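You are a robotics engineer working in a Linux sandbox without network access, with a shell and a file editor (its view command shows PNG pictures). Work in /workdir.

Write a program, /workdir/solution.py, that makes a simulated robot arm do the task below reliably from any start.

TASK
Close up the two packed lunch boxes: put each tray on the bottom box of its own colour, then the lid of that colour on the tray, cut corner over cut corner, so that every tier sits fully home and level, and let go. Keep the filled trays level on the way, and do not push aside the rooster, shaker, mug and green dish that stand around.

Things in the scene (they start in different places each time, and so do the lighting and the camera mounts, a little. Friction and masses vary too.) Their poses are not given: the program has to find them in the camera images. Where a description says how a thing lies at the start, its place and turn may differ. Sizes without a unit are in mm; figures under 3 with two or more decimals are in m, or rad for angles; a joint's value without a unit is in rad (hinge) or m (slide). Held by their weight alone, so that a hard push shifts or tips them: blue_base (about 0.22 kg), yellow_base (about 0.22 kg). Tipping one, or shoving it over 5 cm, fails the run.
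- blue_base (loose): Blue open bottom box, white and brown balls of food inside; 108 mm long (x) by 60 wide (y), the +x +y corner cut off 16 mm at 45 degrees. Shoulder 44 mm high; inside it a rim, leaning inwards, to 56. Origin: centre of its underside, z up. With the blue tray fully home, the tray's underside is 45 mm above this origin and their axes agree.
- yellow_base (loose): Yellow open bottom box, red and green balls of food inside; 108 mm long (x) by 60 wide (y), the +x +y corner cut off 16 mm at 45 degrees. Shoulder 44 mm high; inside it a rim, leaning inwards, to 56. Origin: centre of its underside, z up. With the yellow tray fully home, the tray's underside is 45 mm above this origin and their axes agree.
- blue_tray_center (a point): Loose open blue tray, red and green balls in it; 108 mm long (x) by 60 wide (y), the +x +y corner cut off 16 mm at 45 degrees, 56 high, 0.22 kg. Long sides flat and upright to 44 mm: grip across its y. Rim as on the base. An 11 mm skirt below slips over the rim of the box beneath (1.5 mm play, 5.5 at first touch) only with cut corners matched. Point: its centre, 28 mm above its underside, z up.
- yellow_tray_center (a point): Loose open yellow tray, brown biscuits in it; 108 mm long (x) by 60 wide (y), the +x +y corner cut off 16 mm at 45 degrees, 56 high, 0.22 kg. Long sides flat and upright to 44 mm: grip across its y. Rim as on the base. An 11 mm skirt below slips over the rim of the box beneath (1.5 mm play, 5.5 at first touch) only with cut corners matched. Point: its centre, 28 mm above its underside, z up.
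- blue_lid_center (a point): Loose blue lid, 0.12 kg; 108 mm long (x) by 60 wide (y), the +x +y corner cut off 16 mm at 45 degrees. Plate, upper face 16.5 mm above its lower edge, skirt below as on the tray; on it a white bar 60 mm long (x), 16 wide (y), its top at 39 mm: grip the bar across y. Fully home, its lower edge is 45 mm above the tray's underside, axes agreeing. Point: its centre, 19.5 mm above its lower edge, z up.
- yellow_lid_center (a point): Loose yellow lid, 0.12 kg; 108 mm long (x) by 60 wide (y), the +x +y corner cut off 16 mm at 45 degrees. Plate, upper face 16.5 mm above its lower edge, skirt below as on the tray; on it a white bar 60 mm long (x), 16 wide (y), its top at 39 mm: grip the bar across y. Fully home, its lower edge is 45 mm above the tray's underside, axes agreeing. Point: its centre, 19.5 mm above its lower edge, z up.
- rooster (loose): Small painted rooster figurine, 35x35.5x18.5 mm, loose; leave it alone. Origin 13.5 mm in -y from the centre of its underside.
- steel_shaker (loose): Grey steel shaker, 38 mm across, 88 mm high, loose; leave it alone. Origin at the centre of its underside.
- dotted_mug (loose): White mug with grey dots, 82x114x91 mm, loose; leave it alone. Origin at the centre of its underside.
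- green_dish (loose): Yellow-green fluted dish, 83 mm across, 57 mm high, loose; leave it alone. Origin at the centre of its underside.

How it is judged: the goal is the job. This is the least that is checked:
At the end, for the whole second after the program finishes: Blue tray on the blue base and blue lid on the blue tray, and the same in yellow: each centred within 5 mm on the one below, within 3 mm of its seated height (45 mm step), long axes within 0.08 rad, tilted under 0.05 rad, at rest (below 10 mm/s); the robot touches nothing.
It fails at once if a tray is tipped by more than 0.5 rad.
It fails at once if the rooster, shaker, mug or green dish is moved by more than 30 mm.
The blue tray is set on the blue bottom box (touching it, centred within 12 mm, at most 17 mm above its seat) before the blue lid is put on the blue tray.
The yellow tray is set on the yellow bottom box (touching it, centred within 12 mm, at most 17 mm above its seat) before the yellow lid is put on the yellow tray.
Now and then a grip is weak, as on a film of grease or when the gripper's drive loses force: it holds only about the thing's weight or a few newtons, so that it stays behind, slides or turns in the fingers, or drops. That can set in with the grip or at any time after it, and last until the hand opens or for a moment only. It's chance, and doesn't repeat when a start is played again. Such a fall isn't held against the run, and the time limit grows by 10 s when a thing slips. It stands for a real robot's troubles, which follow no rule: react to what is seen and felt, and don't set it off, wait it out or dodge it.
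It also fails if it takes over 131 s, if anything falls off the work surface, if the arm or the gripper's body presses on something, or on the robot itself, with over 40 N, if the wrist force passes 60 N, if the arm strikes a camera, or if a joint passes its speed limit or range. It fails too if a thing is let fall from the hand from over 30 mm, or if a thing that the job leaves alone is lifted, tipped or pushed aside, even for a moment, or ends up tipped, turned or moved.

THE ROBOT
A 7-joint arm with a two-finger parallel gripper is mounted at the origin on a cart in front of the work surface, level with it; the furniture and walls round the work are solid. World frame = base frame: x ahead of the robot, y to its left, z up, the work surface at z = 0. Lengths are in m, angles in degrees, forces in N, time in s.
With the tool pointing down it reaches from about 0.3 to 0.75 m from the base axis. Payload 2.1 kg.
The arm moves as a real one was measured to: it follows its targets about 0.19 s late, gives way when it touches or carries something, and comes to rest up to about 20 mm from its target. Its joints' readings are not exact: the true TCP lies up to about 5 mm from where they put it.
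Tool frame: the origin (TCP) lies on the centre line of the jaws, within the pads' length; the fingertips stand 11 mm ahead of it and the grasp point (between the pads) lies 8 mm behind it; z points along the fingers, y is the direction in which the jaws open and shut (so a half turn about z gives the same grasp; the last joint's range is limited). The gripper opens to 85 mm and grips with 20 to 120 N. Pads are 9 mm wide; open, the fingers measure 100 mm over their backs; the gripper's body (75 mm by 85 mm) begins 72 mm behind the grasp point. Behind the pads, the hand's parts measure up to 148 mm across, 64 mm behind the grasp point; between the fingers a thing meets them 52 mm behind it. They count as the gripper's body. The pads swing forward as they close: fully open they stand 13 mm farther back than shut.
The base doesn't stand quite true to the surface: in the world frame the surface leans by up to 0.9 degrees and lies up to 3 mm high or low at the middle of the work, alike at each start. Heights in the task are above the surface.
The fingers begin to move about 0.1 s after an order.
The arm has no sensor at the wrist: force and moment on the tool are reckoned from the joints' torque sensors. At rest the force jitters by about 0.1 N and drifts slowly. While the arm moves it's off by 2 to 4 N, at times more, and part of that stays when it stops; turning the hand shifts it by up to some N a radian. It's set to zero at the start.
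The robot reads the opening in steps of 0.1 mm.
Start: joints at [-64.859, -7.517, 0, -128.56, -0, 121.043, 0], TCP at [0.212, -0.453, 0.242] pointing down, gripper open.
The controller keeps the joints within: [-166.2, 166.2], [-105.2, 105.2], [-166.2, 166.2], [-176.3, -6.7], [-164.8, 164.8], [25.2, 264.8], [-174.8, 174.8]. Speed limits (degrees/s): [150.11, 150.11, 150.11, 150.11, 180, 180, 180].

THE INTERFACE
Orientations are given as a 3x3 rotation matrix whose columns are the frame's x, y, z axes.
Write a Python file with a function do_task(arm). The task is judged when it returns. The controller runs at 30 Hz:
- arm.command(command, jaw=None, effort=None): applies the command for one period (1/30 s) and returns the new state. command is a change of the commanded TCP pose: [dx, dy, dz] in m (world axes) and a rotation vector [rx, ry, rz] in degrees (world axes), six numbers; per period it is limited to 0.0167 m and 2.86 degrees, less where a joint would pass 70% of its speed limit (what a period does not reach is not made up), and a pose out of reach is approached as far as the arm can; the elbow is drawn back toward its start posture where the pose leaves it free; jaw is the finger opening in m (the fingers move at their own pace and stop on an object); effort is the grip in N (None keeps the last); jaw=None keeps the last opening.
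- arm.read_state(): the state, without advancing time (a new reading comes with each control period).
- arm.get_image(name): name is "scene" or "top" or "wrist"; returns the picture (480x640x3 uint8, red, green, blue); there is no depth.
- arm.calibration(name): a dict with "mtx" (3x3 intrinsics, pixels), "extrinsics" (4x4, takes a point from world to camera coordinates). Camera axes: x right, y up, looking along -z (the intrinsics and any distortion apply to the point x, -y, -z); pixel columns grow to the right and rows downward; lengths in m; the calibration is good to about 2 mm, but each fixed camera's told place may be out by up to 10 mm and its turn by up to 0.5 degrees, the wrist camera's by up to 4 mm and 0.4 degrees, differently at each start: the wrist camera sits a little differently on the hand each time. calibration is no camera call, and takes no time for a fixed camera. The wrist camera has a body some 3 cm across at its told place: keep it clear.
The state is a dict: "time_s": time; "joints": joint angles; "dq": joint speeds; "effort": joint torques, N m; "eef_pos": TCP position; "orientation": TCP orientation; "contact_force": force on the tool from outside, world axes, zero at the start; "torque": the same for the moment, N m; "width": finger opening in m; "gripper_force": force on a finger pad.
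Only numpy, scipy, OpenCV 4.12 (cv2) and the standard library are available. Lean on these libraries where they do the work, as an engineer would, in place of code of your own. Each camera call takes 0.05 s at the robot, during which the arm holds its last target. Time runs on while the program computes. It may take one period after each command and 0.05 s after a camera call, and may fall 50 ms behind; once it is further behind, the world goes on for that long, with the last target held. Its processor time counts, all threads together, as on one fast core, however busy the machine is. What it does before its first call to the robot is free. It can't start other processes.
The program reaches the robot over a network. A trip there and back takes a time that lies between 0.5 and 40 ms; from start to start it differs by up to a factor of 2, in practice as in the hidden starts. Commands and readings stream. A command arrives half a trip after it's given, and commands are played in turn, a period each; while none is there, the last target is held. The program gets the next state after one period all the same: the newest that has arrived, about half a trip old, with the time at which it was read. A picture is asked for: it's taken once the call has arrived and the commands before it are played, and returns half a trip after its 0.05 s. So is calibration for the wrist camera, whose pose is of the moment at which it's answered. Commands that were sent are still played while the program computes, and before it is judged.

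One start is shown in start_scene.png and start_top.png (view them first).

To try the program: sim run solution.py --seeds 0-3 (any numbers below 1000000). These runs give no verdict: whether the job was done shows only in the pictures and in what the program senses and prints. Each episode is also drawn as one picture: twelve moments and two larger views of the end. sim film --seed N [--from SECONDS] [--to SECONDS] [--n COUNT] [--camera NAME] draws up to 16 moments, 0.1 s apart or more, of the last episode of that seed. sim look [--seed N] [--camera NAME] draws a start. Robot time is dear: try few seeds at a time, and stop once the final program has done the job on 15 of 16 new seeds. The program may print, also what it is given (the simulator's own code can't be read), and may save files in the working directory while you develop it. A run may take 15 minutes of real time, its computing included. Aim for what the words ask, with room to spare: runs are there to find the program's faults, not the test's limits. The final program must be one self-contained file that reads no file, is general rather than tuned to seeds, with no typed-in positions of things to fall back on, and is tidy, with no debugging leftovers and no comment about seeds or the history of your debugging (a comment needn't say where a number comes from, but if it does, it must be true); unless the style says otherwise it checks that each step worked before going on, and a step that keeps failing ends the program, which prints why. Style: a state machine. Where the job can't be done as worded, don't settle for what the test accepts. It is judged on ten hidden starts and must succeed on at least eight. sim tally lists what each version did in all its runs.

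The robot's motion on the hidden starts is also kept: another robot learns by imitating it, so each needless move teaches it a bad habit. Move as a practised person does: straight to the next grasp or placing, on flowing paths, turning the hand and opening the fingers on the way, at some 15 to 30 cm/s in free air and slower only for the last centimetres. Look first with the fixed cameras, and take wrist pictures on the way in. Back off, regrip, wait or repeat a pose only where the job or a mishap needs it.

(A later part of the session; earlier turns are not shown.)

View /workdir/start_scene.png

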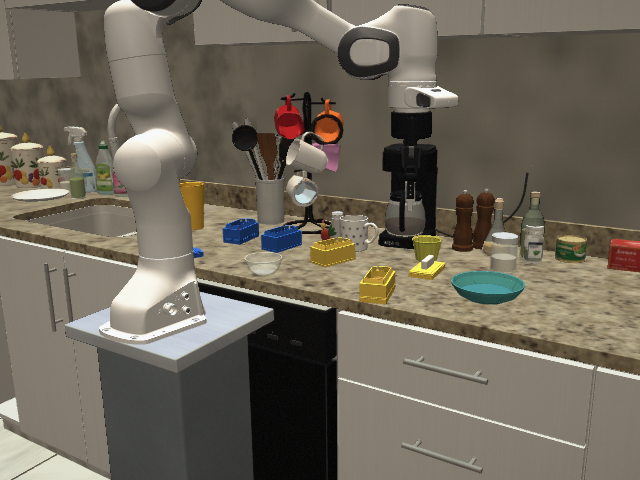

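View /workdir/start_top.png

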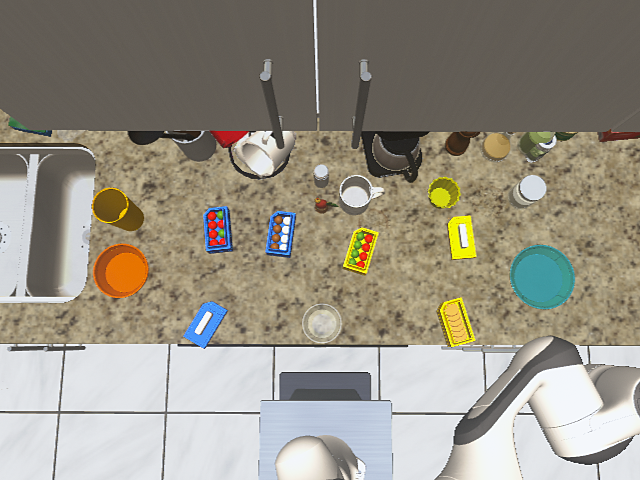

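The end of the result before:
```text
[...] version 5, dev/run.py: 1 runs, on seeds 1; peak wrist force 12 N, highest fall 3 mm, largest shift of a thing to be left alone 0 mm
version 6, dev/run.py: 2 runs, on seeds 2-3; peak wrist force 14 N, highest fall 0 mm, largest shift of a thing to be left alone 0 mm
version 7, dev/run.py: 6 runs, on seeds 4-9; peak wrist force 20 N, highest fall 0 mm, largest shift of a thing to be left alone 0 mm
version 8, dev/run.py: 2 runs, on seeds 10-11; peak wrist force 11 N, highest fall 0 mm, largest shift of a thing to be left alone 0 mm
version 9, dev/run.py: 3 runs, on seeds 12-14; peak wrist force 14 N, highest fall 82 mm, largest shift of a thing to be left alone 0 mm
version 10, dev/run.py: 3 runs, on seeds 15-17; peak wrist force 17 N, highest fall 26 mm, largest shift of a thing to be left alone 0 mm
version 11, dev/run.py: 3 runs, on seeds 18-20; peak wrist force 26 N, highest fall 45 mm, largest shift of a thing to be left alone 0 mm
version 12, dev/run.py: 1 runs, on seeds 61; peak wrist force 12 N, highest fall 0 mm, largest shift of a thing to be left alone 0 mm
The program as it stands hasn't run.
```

```bash
cd /workdir && sed -n 336,560p solution.py
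```

```bash
cd /workdir && sed -n 560,760p solution.py
```

```text


def refine(view, part, pose, spread, reaches=(10, 5, 4), blur=3):
    """Fit the part's edges to the picture, starting from `pose`, which may be out by `spread`."""
    def moved(scaled):
        change = np.eye(4)
        change[:3, 3] = scaled[:3] * spread[:3]
        change[:3, :3] = cv2.Rodrigues(scaled[3:] * spread[3:])[0]
        return pose @ change

    def gaps(scaled):
        return ((view.project(apply(moved(scaled), points)) - goals) * normals).sum(axis=1) / slack

    def misfit(scaled):
        gap = gaps(scaled)[found]
        return np.r_[0.7 * gap / np.sqrt(1 + np.abs(gap)), scaled]

    estimate = np.zeros(6)
    for reach in reaches:
        points, normals, creases = edge_samples(view, part, moved(estimate), blur)
        if not len(points):
            return Fit(pose, 0.0, 0.0)
        pixels = view.project(apply(moved(estimate), points))
        offset, found, visible = find_edges(view, part.colour, pixels, normals, creases, reach, blur)
        goals = pixels + offset[:, None] * normals
        slack = np.where(points[:, 2] < -0.001, 2.5, 1.0)       # lower tiers have a little play
        estimate = least_squares(misfit, estimate, method="lm", ftol=1e-3, xtol=1e-3).x
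    hits = (found & (np.abs(gaps(estimate)) < 2))[visible & ~creases]
    return Fit(moved(estimate), hits.sum() / max(len(hits), 1), SAMPLE_STEP * hits.sum())


def kind_of(view, colour, pose):
    """Tell base, tray and lid apart by the food in them or the bar on top. None if it is none."""
    inside, top = (view.sample(view.project(apply(pose, points))[None])[0][0] + 0.02
                   for points in (patch(0.038, 0.016, 0.025, 0.0025), patch(0.052, 0.028, 0.04, 0.002)))
    r, g, b = inside.T
    reddest = np.percentile(r / g, 85)
    has_white = np.mean((r > 0.9) & (b > 0.9 * r)) > 0.15
    if colour == "blue":        # red balls, or brown ones, or just the bar
        return "tray" if reddest > 2.4 else "base" if np.mean(r > 1.3 * b) > 0.06 else "lid" if has_white else None
    contrast = reddest / np.percentile(top[:, 0] / top[:, 1], 10)      # red on green, or brown on yellow
    return "lid" if has_white else "base" if contrast > 1.75 else "tray" if contrast > 1.07 else None


def right_way_round(view, part, pose):
    """The pose or its half turn: whichever has the cut where the top face lacks its corner."""
    inward = np.array([(a, b) for a in range(1, 12) for b in range(1, 13 - a)]) / 1000
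    corner = np.c_[[HALF_LENGTH, HALF_WIDTH] - inward, np.full(len(inward), part.corners()[0, 2])]
    poses = pose, pose @ matrix(yaw=np.pi)
    rgb, _ = view.sample(np.array([view.project(apply(p, corner)) for p in poses]))
    return poses[np.argmin(tint(rgb, part.colour)[0].mean(axis=1))]


def find_parts(view):
    """The parts that a picture from the top camera shows on the counter, by colour and kind."""
    found, spread = [], doubt(0.02, 0.03, 0.1, 15)
    for colour in COLOURS:
        probe = Part(colour, "tray", matrix(*WORK_CENTRE))
        for pose in search(view, probe, probe.pose, WORK_HALF_SIZE, ALL_TURNS, count=5, cell=0.0025):
            part = Part(colour, kind_of(view, colour, pose), pose)
            if part.kind is None:
                continue
            pose = right_way_round(view, part, refine(view, part, pose, spread, (4, 3), blur=2).pose)
            fit = refine(view, part, pose, spread, (3, 2), blur=2)
            part.pose = matrix(*view.onto_plane(fit.pose[None, :3, 3], 0.0)[0], yaw=vector(fit.pose)[3])
            if fit.good:
                found.append((fit.merit(), part))
    return {(part.colour, part.kind): part for _, part in sorted(found, key=lambda entry: entry[0])}


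def find_clutter(view, parts):
    """Points over whatever else stands on the counter: it is paler or more colourful than the stone."""
    cell, corner = 0.003, WORK_CENTRE - WORK_HALF_SIZE
    for part in parts:
        view.hide(apply(part.pose, part.corners()), margin=3)
    rgb, clear = view.plan(corner, 2 * WORK_HALF_SIZE / cell, cell, 0.0)
    smooth = cv2.blur(rgb, (3, 3))
    odd = clear & ((np.ptp(smooth, axis=2) > 0.3 * smooth.max(axis=2) + 0.05) | (smooth[..., 2] > 1.42))
    _, blobs = cv2.connectedComponents(odd.astype(np.uint8))
    odd &= ~np.isin(blobs, blobs[:, :12])       # the floor in front of the counter
    spots = corner + np.argwhere(odd.T[::2, ::2]) * 2 * cell
    on_counter = np.c_[spots, np.zeros(len(spots))]
    spots = np.vstack([view.onto_plane(on_counter, z) for z in (CLUTTER_HEIGHT / 3, CLUTTER_HEIGHT)])
    spots = np.unique(np.round(spots / 0.01), axis=0) * 0.01
    return np.c_[spots, np.full(len(spots), CLUTTER_HEIGHT)]


def find_fallen(view, part, near):
    """Fit a part that lies somewhere round the point `near`, maybe on or against another. Or None."""
    fits, level, askew = [], doubt(0.02, 0.003, 0.3, 10), doubt(0.02, 0.03, 10, 10)
    for height, spread in ((0.0, level), (0.0, askew), (STEP, askew), (2 * STEP, askew)):
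        for pose in search(view, part, matrix(*near + [0, 0, height]), 0.15, ALL_TURNS, count=3, cell=0.0025):
            pose = right_way_round(view, part, refine(view, part, pose, spread, (24, 12, 6)).pose)
            fit = refine(view, part, pose, spread)
            if fit.good and fit.length > 0.12 and kind_of(view, part.colour, fit.pose) == part.kind:
                fits.append(fit)
        if any(fit.support > 0.93 and fit.length > 0.2 for fit in fits):
            break
    return max(fits, key=Fit.merit, default=None)


# -------------------------------------------------------------------- motion

_PHASE = np.linspace(0, 1, 301)
_PACE = 0.5 - 0.5 * np.cos(np.pi * np.minimum(1, 3 * np.minimum(_PHASE, 1 - _PHASE)))
_PROGRESS = np.cumsum(_PACE) / _PACE.sum()
PEAK = 1.5      # a stroke's top speed over its mean
UP = np.array([0, 0, 1, 0, 0, 0])


def ease(phase):
    """A stroke's progress: it speeds up, cruises and slows down for a third of its time each."""
    return np.interp(phase, _PHASE, _PROGRESS)


def duration_of(change):
    distance, turn = np.linalg.norm(change[:3]), np.linalg.norm(change[3:])
    return max(0.4, 2.05 * np.cbrt(distance), np.sqrt(1.2 * turn), PEAK * distance / SPEED, PEAK * turn / TURN_RATE)


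def sideways(change):
    """How far a change of pose vector, its height aside, moves the ends of a part."""
    return np.linalg.norm(change[..., :2], axis=-1) + HALF_LENGTH * np.linalg.norm(change[..., 3:], axis=-1)


class Hand:
    """Makes the hand follow a path that is a sum of smooth strokes, and takes wrist pictures."""

    def __init__(self, arm):
        self.arm = arm
        self.history = []       # time, pose vector, force
        self.note(arm.read_state())
        calibration = arm.calibration("wrist")
        self.mtx = calibration["mtx"]
        self.mount = np.linalg.inv(self.pose) @ np.linalg.inv(calibration["extrinsics"])
        self.origin, self.sent = self.at.copy(), self.at.copy()
        self.strokes = []       # start, duration, change of pose vector
        self.trim = np.zeros(6)
        self.jaw, self.load = FULLY_OPEN, 0.0

    def note(self, state):
        tool = np.eye(4)
        tool[:3, :3], tool[:3, 3] = state["orientation"], state["eef_pos"]
        self.time, self.width, self.squeeze = state["time_s"], state["width"], state["gripper_force"]
        self.pose = tool @ FLIP
        self.at = vector(self.pose)
        if self.history:
            last_yaw = self.history[-1][1][3]
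            self.at[3] = last_yaw + wrap(self.at[3] - last_yaw)
        self.history = self.history[-29:] + [(self.time, self.at, state["contact_force"])]

    def force(self, readings=3):
        return np.median([force for _, _, force in self.history[-readings:]], axis=0)

    @property
    def goal(self):
        return self.origin + sum(change for _, _, change in self.strokes)

    @property
    def time_left(self):
        return max((start + duration - self.time for start, duration, _ in self.strokes), default=0.0)

    @property
    def to_go(self):
        return sideways(self.goal - self.at)

    def path(self, times):
        times = np.asarray(times)[..., None]
        return sum((ease((times - start) / duration) * change for start, duration, change in self.strokes),
                   self.origin + 0 * times)

    def lined_up(self, tolerance):
        """Whether the hand is on its path, and that is about to be right over the goal."""
        now, soon = self.path([self.time, self.time + 0.4])
        return sideways(now - self.at) < tolerance and sideways(self.goal - soon) < 0.001

    def stroke(self, change, duration=None, wait=0.0):
        self.strokes.append((self.time + DELAY + wait, duration or duration_of(change), change))

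    def steer(self, pose, duration=None):
        """Bend the path so that it ends at `pose`."""
        change = vector(pose) - self.goal
        change[3] = wrap(change[3])
        self.stroke(change, duration)

    def brake(self, duration=0.2):
        """Replace the path by the last third of a stroke that has its present speed."""
        now = self.time + DELAY
        before, here = self.path([now - 0.01, now])
        change = (here - before) / 0.01 * 3 * duration / PEAK
        self.origin, self.strokes = here - ease(2 / 3) * change, [(now - 2 * duration, 3 * duration, change)]

    def stay(self):
        """End the path where the hand is."""
        self.origin, self.strokes = self.at.copy(), []

    def travel(self, pose, obstacles, footprint, hang, leave, enter):
        """Go to `pose` on one arc: up, across and down, overlapping as far as is safe.

        What moves reaches `footprint` to the sides of the TCP and `hang` below it. The TCP gets up
        to `leave` as it sets off across, and stays above `enter` until it is over the goal.
        Returns the time at which it will have risen.
        """
        start = self.goal
        across = (vector(pose) - start) * (1 - UP)
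        duration, phase = duration_of(across), np.linspace(0, 1, 40)
        way = ease(phase)[:, None] * across
        track, gone, ahead = start + way, sideways(way), sideways(across - way)
        offset = (obstacles[:, :2] - track[:, None, :2]) @ [1, 1j] * np.exp(-1j * track[:, 3:4])
        under = (np.abs(offset.real) < footprint[0]) & (np.abs(offset.imag) < footprint[1])
        floor = np.max([np.where(under, obstacles[:, 2] + hang + CLEARANCE, 0.0).max(axis=1),
                        leave * (gone < 0.05), enter * (ahead < 0.05)], axis=0)
        floor = np.minimum(floor, CEILING) * (np.minimum(gone, ahead) > 0.003)
        cruise = max(floor.max(), enter, pose[2, 3]) + 0.002

        def heights(after):
            return self.path(self.time + DELAY + after)[..., 2]

        rise, descent = (cruise - start[2]) * UP, (pose[2, 3] - cruise) * UP
        rise_time = duration_of(rise) if cruise > start[2] else 0.0
        self.stroke(rise, rise_time or duration)
        waits = np.arange(0, duration + 2, 0.02)[:, None]
        set_off = waits[np.argmax((heights(waits + phase * duration) >= floor).all(axis=1)), 0]
        self.stroke(across, duration, set_off)
        moments = set_off + phase * duration
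```

```text
        moments = set_off + phase * duration
        lowered = heights(moments) + descent[2] * ease((moments - waits) / duration_of(descent))
        safe = (lowered >= floor).all(axis=1) & (waits[:, 0] >= 0.8 * rise_time)
        self.stroke(descent, wait=waits[np.argmax(safe), 0])
        return self.time + DELAY + rise_time

    def tick(self, lead=0.0):
        """One control period: lead the path by the arm's lag, and correct by what the joints read."""
        now, ahead = self.time, self.time + DELAY + lead
        due, before, middle, after = self.path([now, ahead - 2 * PERIOD, ahead, ahead + 2 * PERIOD])
        speed, acceleration = (after - before) / (4 * PERIOD), (after - 2 * middle + before) / (2 * PERIOD) ** 2
        bearing = np.arctan2(middle[1], middle[0])
        axes = block_diag(turn_2d(bearing), np.eye(2), turn_2d(middle[3] - bearing))
        drive = axes @ (DAMPING @ (speed @ axes) + INERTIA @ (acceleration @ axes))
        drive += FRICTION * np.tanh(speed / 0.01) + SAG * self.load * UP
        limit = np.repeat([0.01, 0.05], 3)
        error = np.clip(due - self.at, -limit, limit)
        self.trim = np.clip(self.trim + GAIN_I * PERIOD * error, -3 * limit, 3 * limit)
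        step = middle + drive + GAIN_P * error + self.trim - self.sent
        step[:3] /= max(1, np.linalg.norm(step[:3]) / MAX_SHIFT)
        step[3:] /= max(1, np.linalg.norm(step[3:]) / MAX_TURN)
        old, new = Rotation.from_euler("ZYX", [self.sent[3:], self.sent[3:] + step[3:]])
        self.sent += step
        command = np.r_[step[:3], (new * old.inv()).as_rotvec(degrees=True)]
        self.note(self.arm.command(command, jaw=self.jaw, effort=GRIP_FORCE))
        self.origin = self.origin + sum(c for start, duration, c in self.strokes if start + duration < now)
        self.strokes = [(start, duration, c) for start, duration, c in self.strokes if start + duration >= now]

    def frames(self, part):
        """Whether the wrist camera now has the whole part in its picture."""
        points = apply(FLIP @ np.linalg.inv(self.pose @ self.mount) @ part.pose, part.corners()) @ self.mtx.T
        return np.all((points[:, :2] > 0) & (points[:, :2] < points[:, 2:] * PICTURE_SIZE))

    def look(self):
        """A wrist picture with the gripper masked, and the hand's pose when it was taken."""
        for lead in (PERIOD / 2, PERIOD):       # the target stands still while the picture is taken
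            self.tick(lead)
        image = self.arm.get_image("wrist")
        self.note(self.arm.read_state())
        times, vectors, _ = zip(*self.history)
        pose = matrix(*(np.interp(self.time - SHUTTER, times, column) for column in np.transpose(vectors)))
        view = View(image, self.mtx, pose @ self.mount)
        half = self.width / 2
        finger = (-0.012, 0.012), (half - 0.004, half + 0.014), (-FINGERTIP, 0.07)
        linkage = (-0.012, 0.03), (half, 0.074), (0.042, 0.07)
        for box, side in itertools.product((finger, linkage), (-1, 1)):
            view.hide(apply(pose, np.array(list(itertools.product(*box))) * [1, side, 1]))
        return view, pose


# ------------------------------------------------------------- state machine

class Mishap(Exception):
    """A step went wrong; `state` deals with it."""

    def __init__(self, state, what):
        super().__init__(what)
        self.state = state


class GiveUp(Exception):
    """The job cannot go on."""


class Job:
    """Each state is a method that returns the next state, or raises a Mishap that names it.

        survey > choose > reach > enter > grasp > carry > seat > release > choose ... > finish

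        weak grip or slide, with the way back free  set_down > regrip > enter
        slide further on                            carry, planned anew
        jammed on the rim                           lift_off > carry
        not home when let go                        regrip > enter
        dropped, missed or not where expected       relocate (> resurvey > relocate) > reach
    """

    def __init__(self, arm):
        self.arm, self.hand = arm, Hand(arm)
        self.aside = matrix(*self.hand.at[:2], CEILING, self.hand.at[3])    # out of the top camera's way
        self.parts, self.clutter, self.queue = {}, None, []
        self.aligned = False                # whether the top camera's offset has been taken out
        self.resurveyed = False
        self.levels = []                    # points of the counter, measured from close by
        self.part = self.target = None      # what is being moved, and what it goes on
        self.knocked = False                # whether a drop or a jam may have shifted either
        self.grip, self.opening = None, FULLY_OPEN      # the planned hand pose on the part, and jaw width
        self.held = None                    # the part's pose in the hand, while it is held
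        self.held_seen = False              # whether a picture has confirmed that pose
        self.jaw_centre = 0.0               # where the wrist camera sees the jaws meet, along the hand's y
        self.leave = 0.0                    # TCP height at which the hand is free to move across

    def run(self):
        state = self.survey
        try:
            while state is not None:
                try:
                    state = state()
                except Mishap as mishap:
                    print(f"{self.hand.time:.1f} s: the {self.part} {mishap}")
                    self.hand.brake()
                    self.part.mishaps += 1
                    if self.part.mishaps > MAX_MISHAPS:
                        raise GiveUp(f"too many mishaps with the {self.part}") from mishap
                    state = mishap.state
        except GiveUp as reason:
            print(f"Stopped, job not done: {reason}.")

    # Moving

    def follow(self, until, timeout=6.0):
        """Move on until the condition holds, minding the grip and the force. False on a timeout."""
        hand, end = self.hand, self.hand.time + timeout
        while not until():
            if hand.time > TIME_LIMIT:
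                raise GiveUp("time is up")
            if hand.time > end:
                return False
            hand.tick()
            if self.held is not None and hand.width < 0.6 * self.part.grip_width:
                self.let_go(hand.width)
                raise Mishap(self.relocate, "slipped out of the fingers")
            if np.linalg.norm(hand.force() - hand.force(30)) > BUMP_FORCE:
                hand.stay()
                hand.trim[:] = 0.0
                raise Mishap(self.relocate if self.held is None else self.lift_off, "or the hand bumped into something")
        return True

    def press(self, pose):
        """Lower the held part to `pose` until it bears on something there, or jams short of it."""
        hand = self.hand
        free, trim = hand.force(10)[2], hand.trim[2]
        hand.steer(pose, 0.75)
        hand.stroke(-0.01 * UP, 0.8, wait=0.4)      # creep on until it is felt
        self.follow(lambda: hand.time_left <= 0
                    or hand.force()[2] - free > (SEAT_FORCE if hand.at[2] < pose[2, 3] + 0.005 else JAM_FORCE))
        hand.stay()
        hand.trim[2] = max(trim, hand.trim[2])

    def let_go(self, opening):
        self.part.pose, self.held = self.hand.pose @ self.held, None
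        self.hand.jaw, self.hand.load = opening, 0.0

    def obstacles(self):
        return np.vstack([self.clutter] + [p.top_points() for p in self.parts.values() if p is not self.part])

    def travel_empty(self, pose, enter):
        self.hand.travel(pose, self.obstacles(), (0.03, 0.07), FINGERTIP, self.leave, enter)

    def travel_laden(self, pose, enter):
        footprint = HALF_LENGTH + 0.02 + abs(self.held[0, 3]), 0.06
        return self.hand.travel(pose, self.obstacles(), footprint, -self.held[2, 3], self.leave, enter)

    def go_to_lookout(self, position):
        self.leave = CEILING - 0.04
        self.travel_empty(matrix(*position, CEILING - 0.015), self.leave)
        self.follow(lambda: self.hand.time_left < 0.2)

    # Planning

    def clear_of_part(self):
        """The TCP height at which the fingertips pass over the part."""
        return self.part.top_points()[:, 2].max() + FINGERTIP + 0.008

    def route_length(self, order):
        """The hand's way through an order of moves, with a charge for each climb over the other stack."""
        here, length, tiers = self.hand.at[:2], 0.0, dict.fromkeys(COLOURS, 0)
        for part in order:
            other = COLOURS[1 - COLOURS.index(part.colour)]
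            source, goal = part.pose[:2, 3], self.parts[part.colour, "base"].pose[:2, 3]
            passed = np.linspace(source, goal, 20) - self.parts[other, "base"].pose[:2, 3]
            length += np.linalg.norm(source - here) + np.linalg.norm(goal - source)
            if np.linalg.norm(passed, axis=1).min() < 0.125:
                length += 0.2 * max(0, tiers[other] - tiers[part.colour])
            here = goal
            tiers[part.colour] += 1
        return length

    def plan_grip(self):
        """Grip in the middle with the camera on the robot's side, unless the fingers have no room there."""
        part = self.part
        yaws = np.array([vector(part.pose)[3], vector(self.target.pose)[3]])
        half_turn = min((0.0, np.pi), key=lambda turn: np.abs(wrap(yaws + turn)).max())
        middle = matrix(z=part.grip_height, yaw=half_turn)
        x, y, z = apply(np.linalg.inv(part.pose @ middle), self.obstacles()).T
        beside = (z > -FINGERTIP) & (np.abs(y) > HALF_WIDTH)
        thickness, breadth = np.where(z[:, None] < KNUCKLE_HEIGHT, FINGER, KNUCKLE).T + 0.004

        def crowding(option):
            along, opening = option
            return np.sum(beside & (np.abs(x - along) < breadth) & (np.abs(y) < opening / 2 + thickness))

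        openings = min(FULLY_OPEN, part.grip_width + 0.03), part.grip_width + 0.012
        along, self.opening = min(itertools.product((0, -0.012, 0.012, -0.024), openings), key=crowding)
        self.grip = middle @ matrix(along, -self.jaw_centre)

    def way_back_is_free(self):
        """Whether the held part can stop and return to where it stood without passing over another."""
        way = np.linspace(self.hand.path(self.hand.time + 0.25)[:2], self.part.pose[:2, 3], 10)
        others = [p.pose[:2, 3] for p in self.parts.values() if p is not self.part]
        return cdist(way, others).min() > 2 * HALF_WIDTH + 0.015
```

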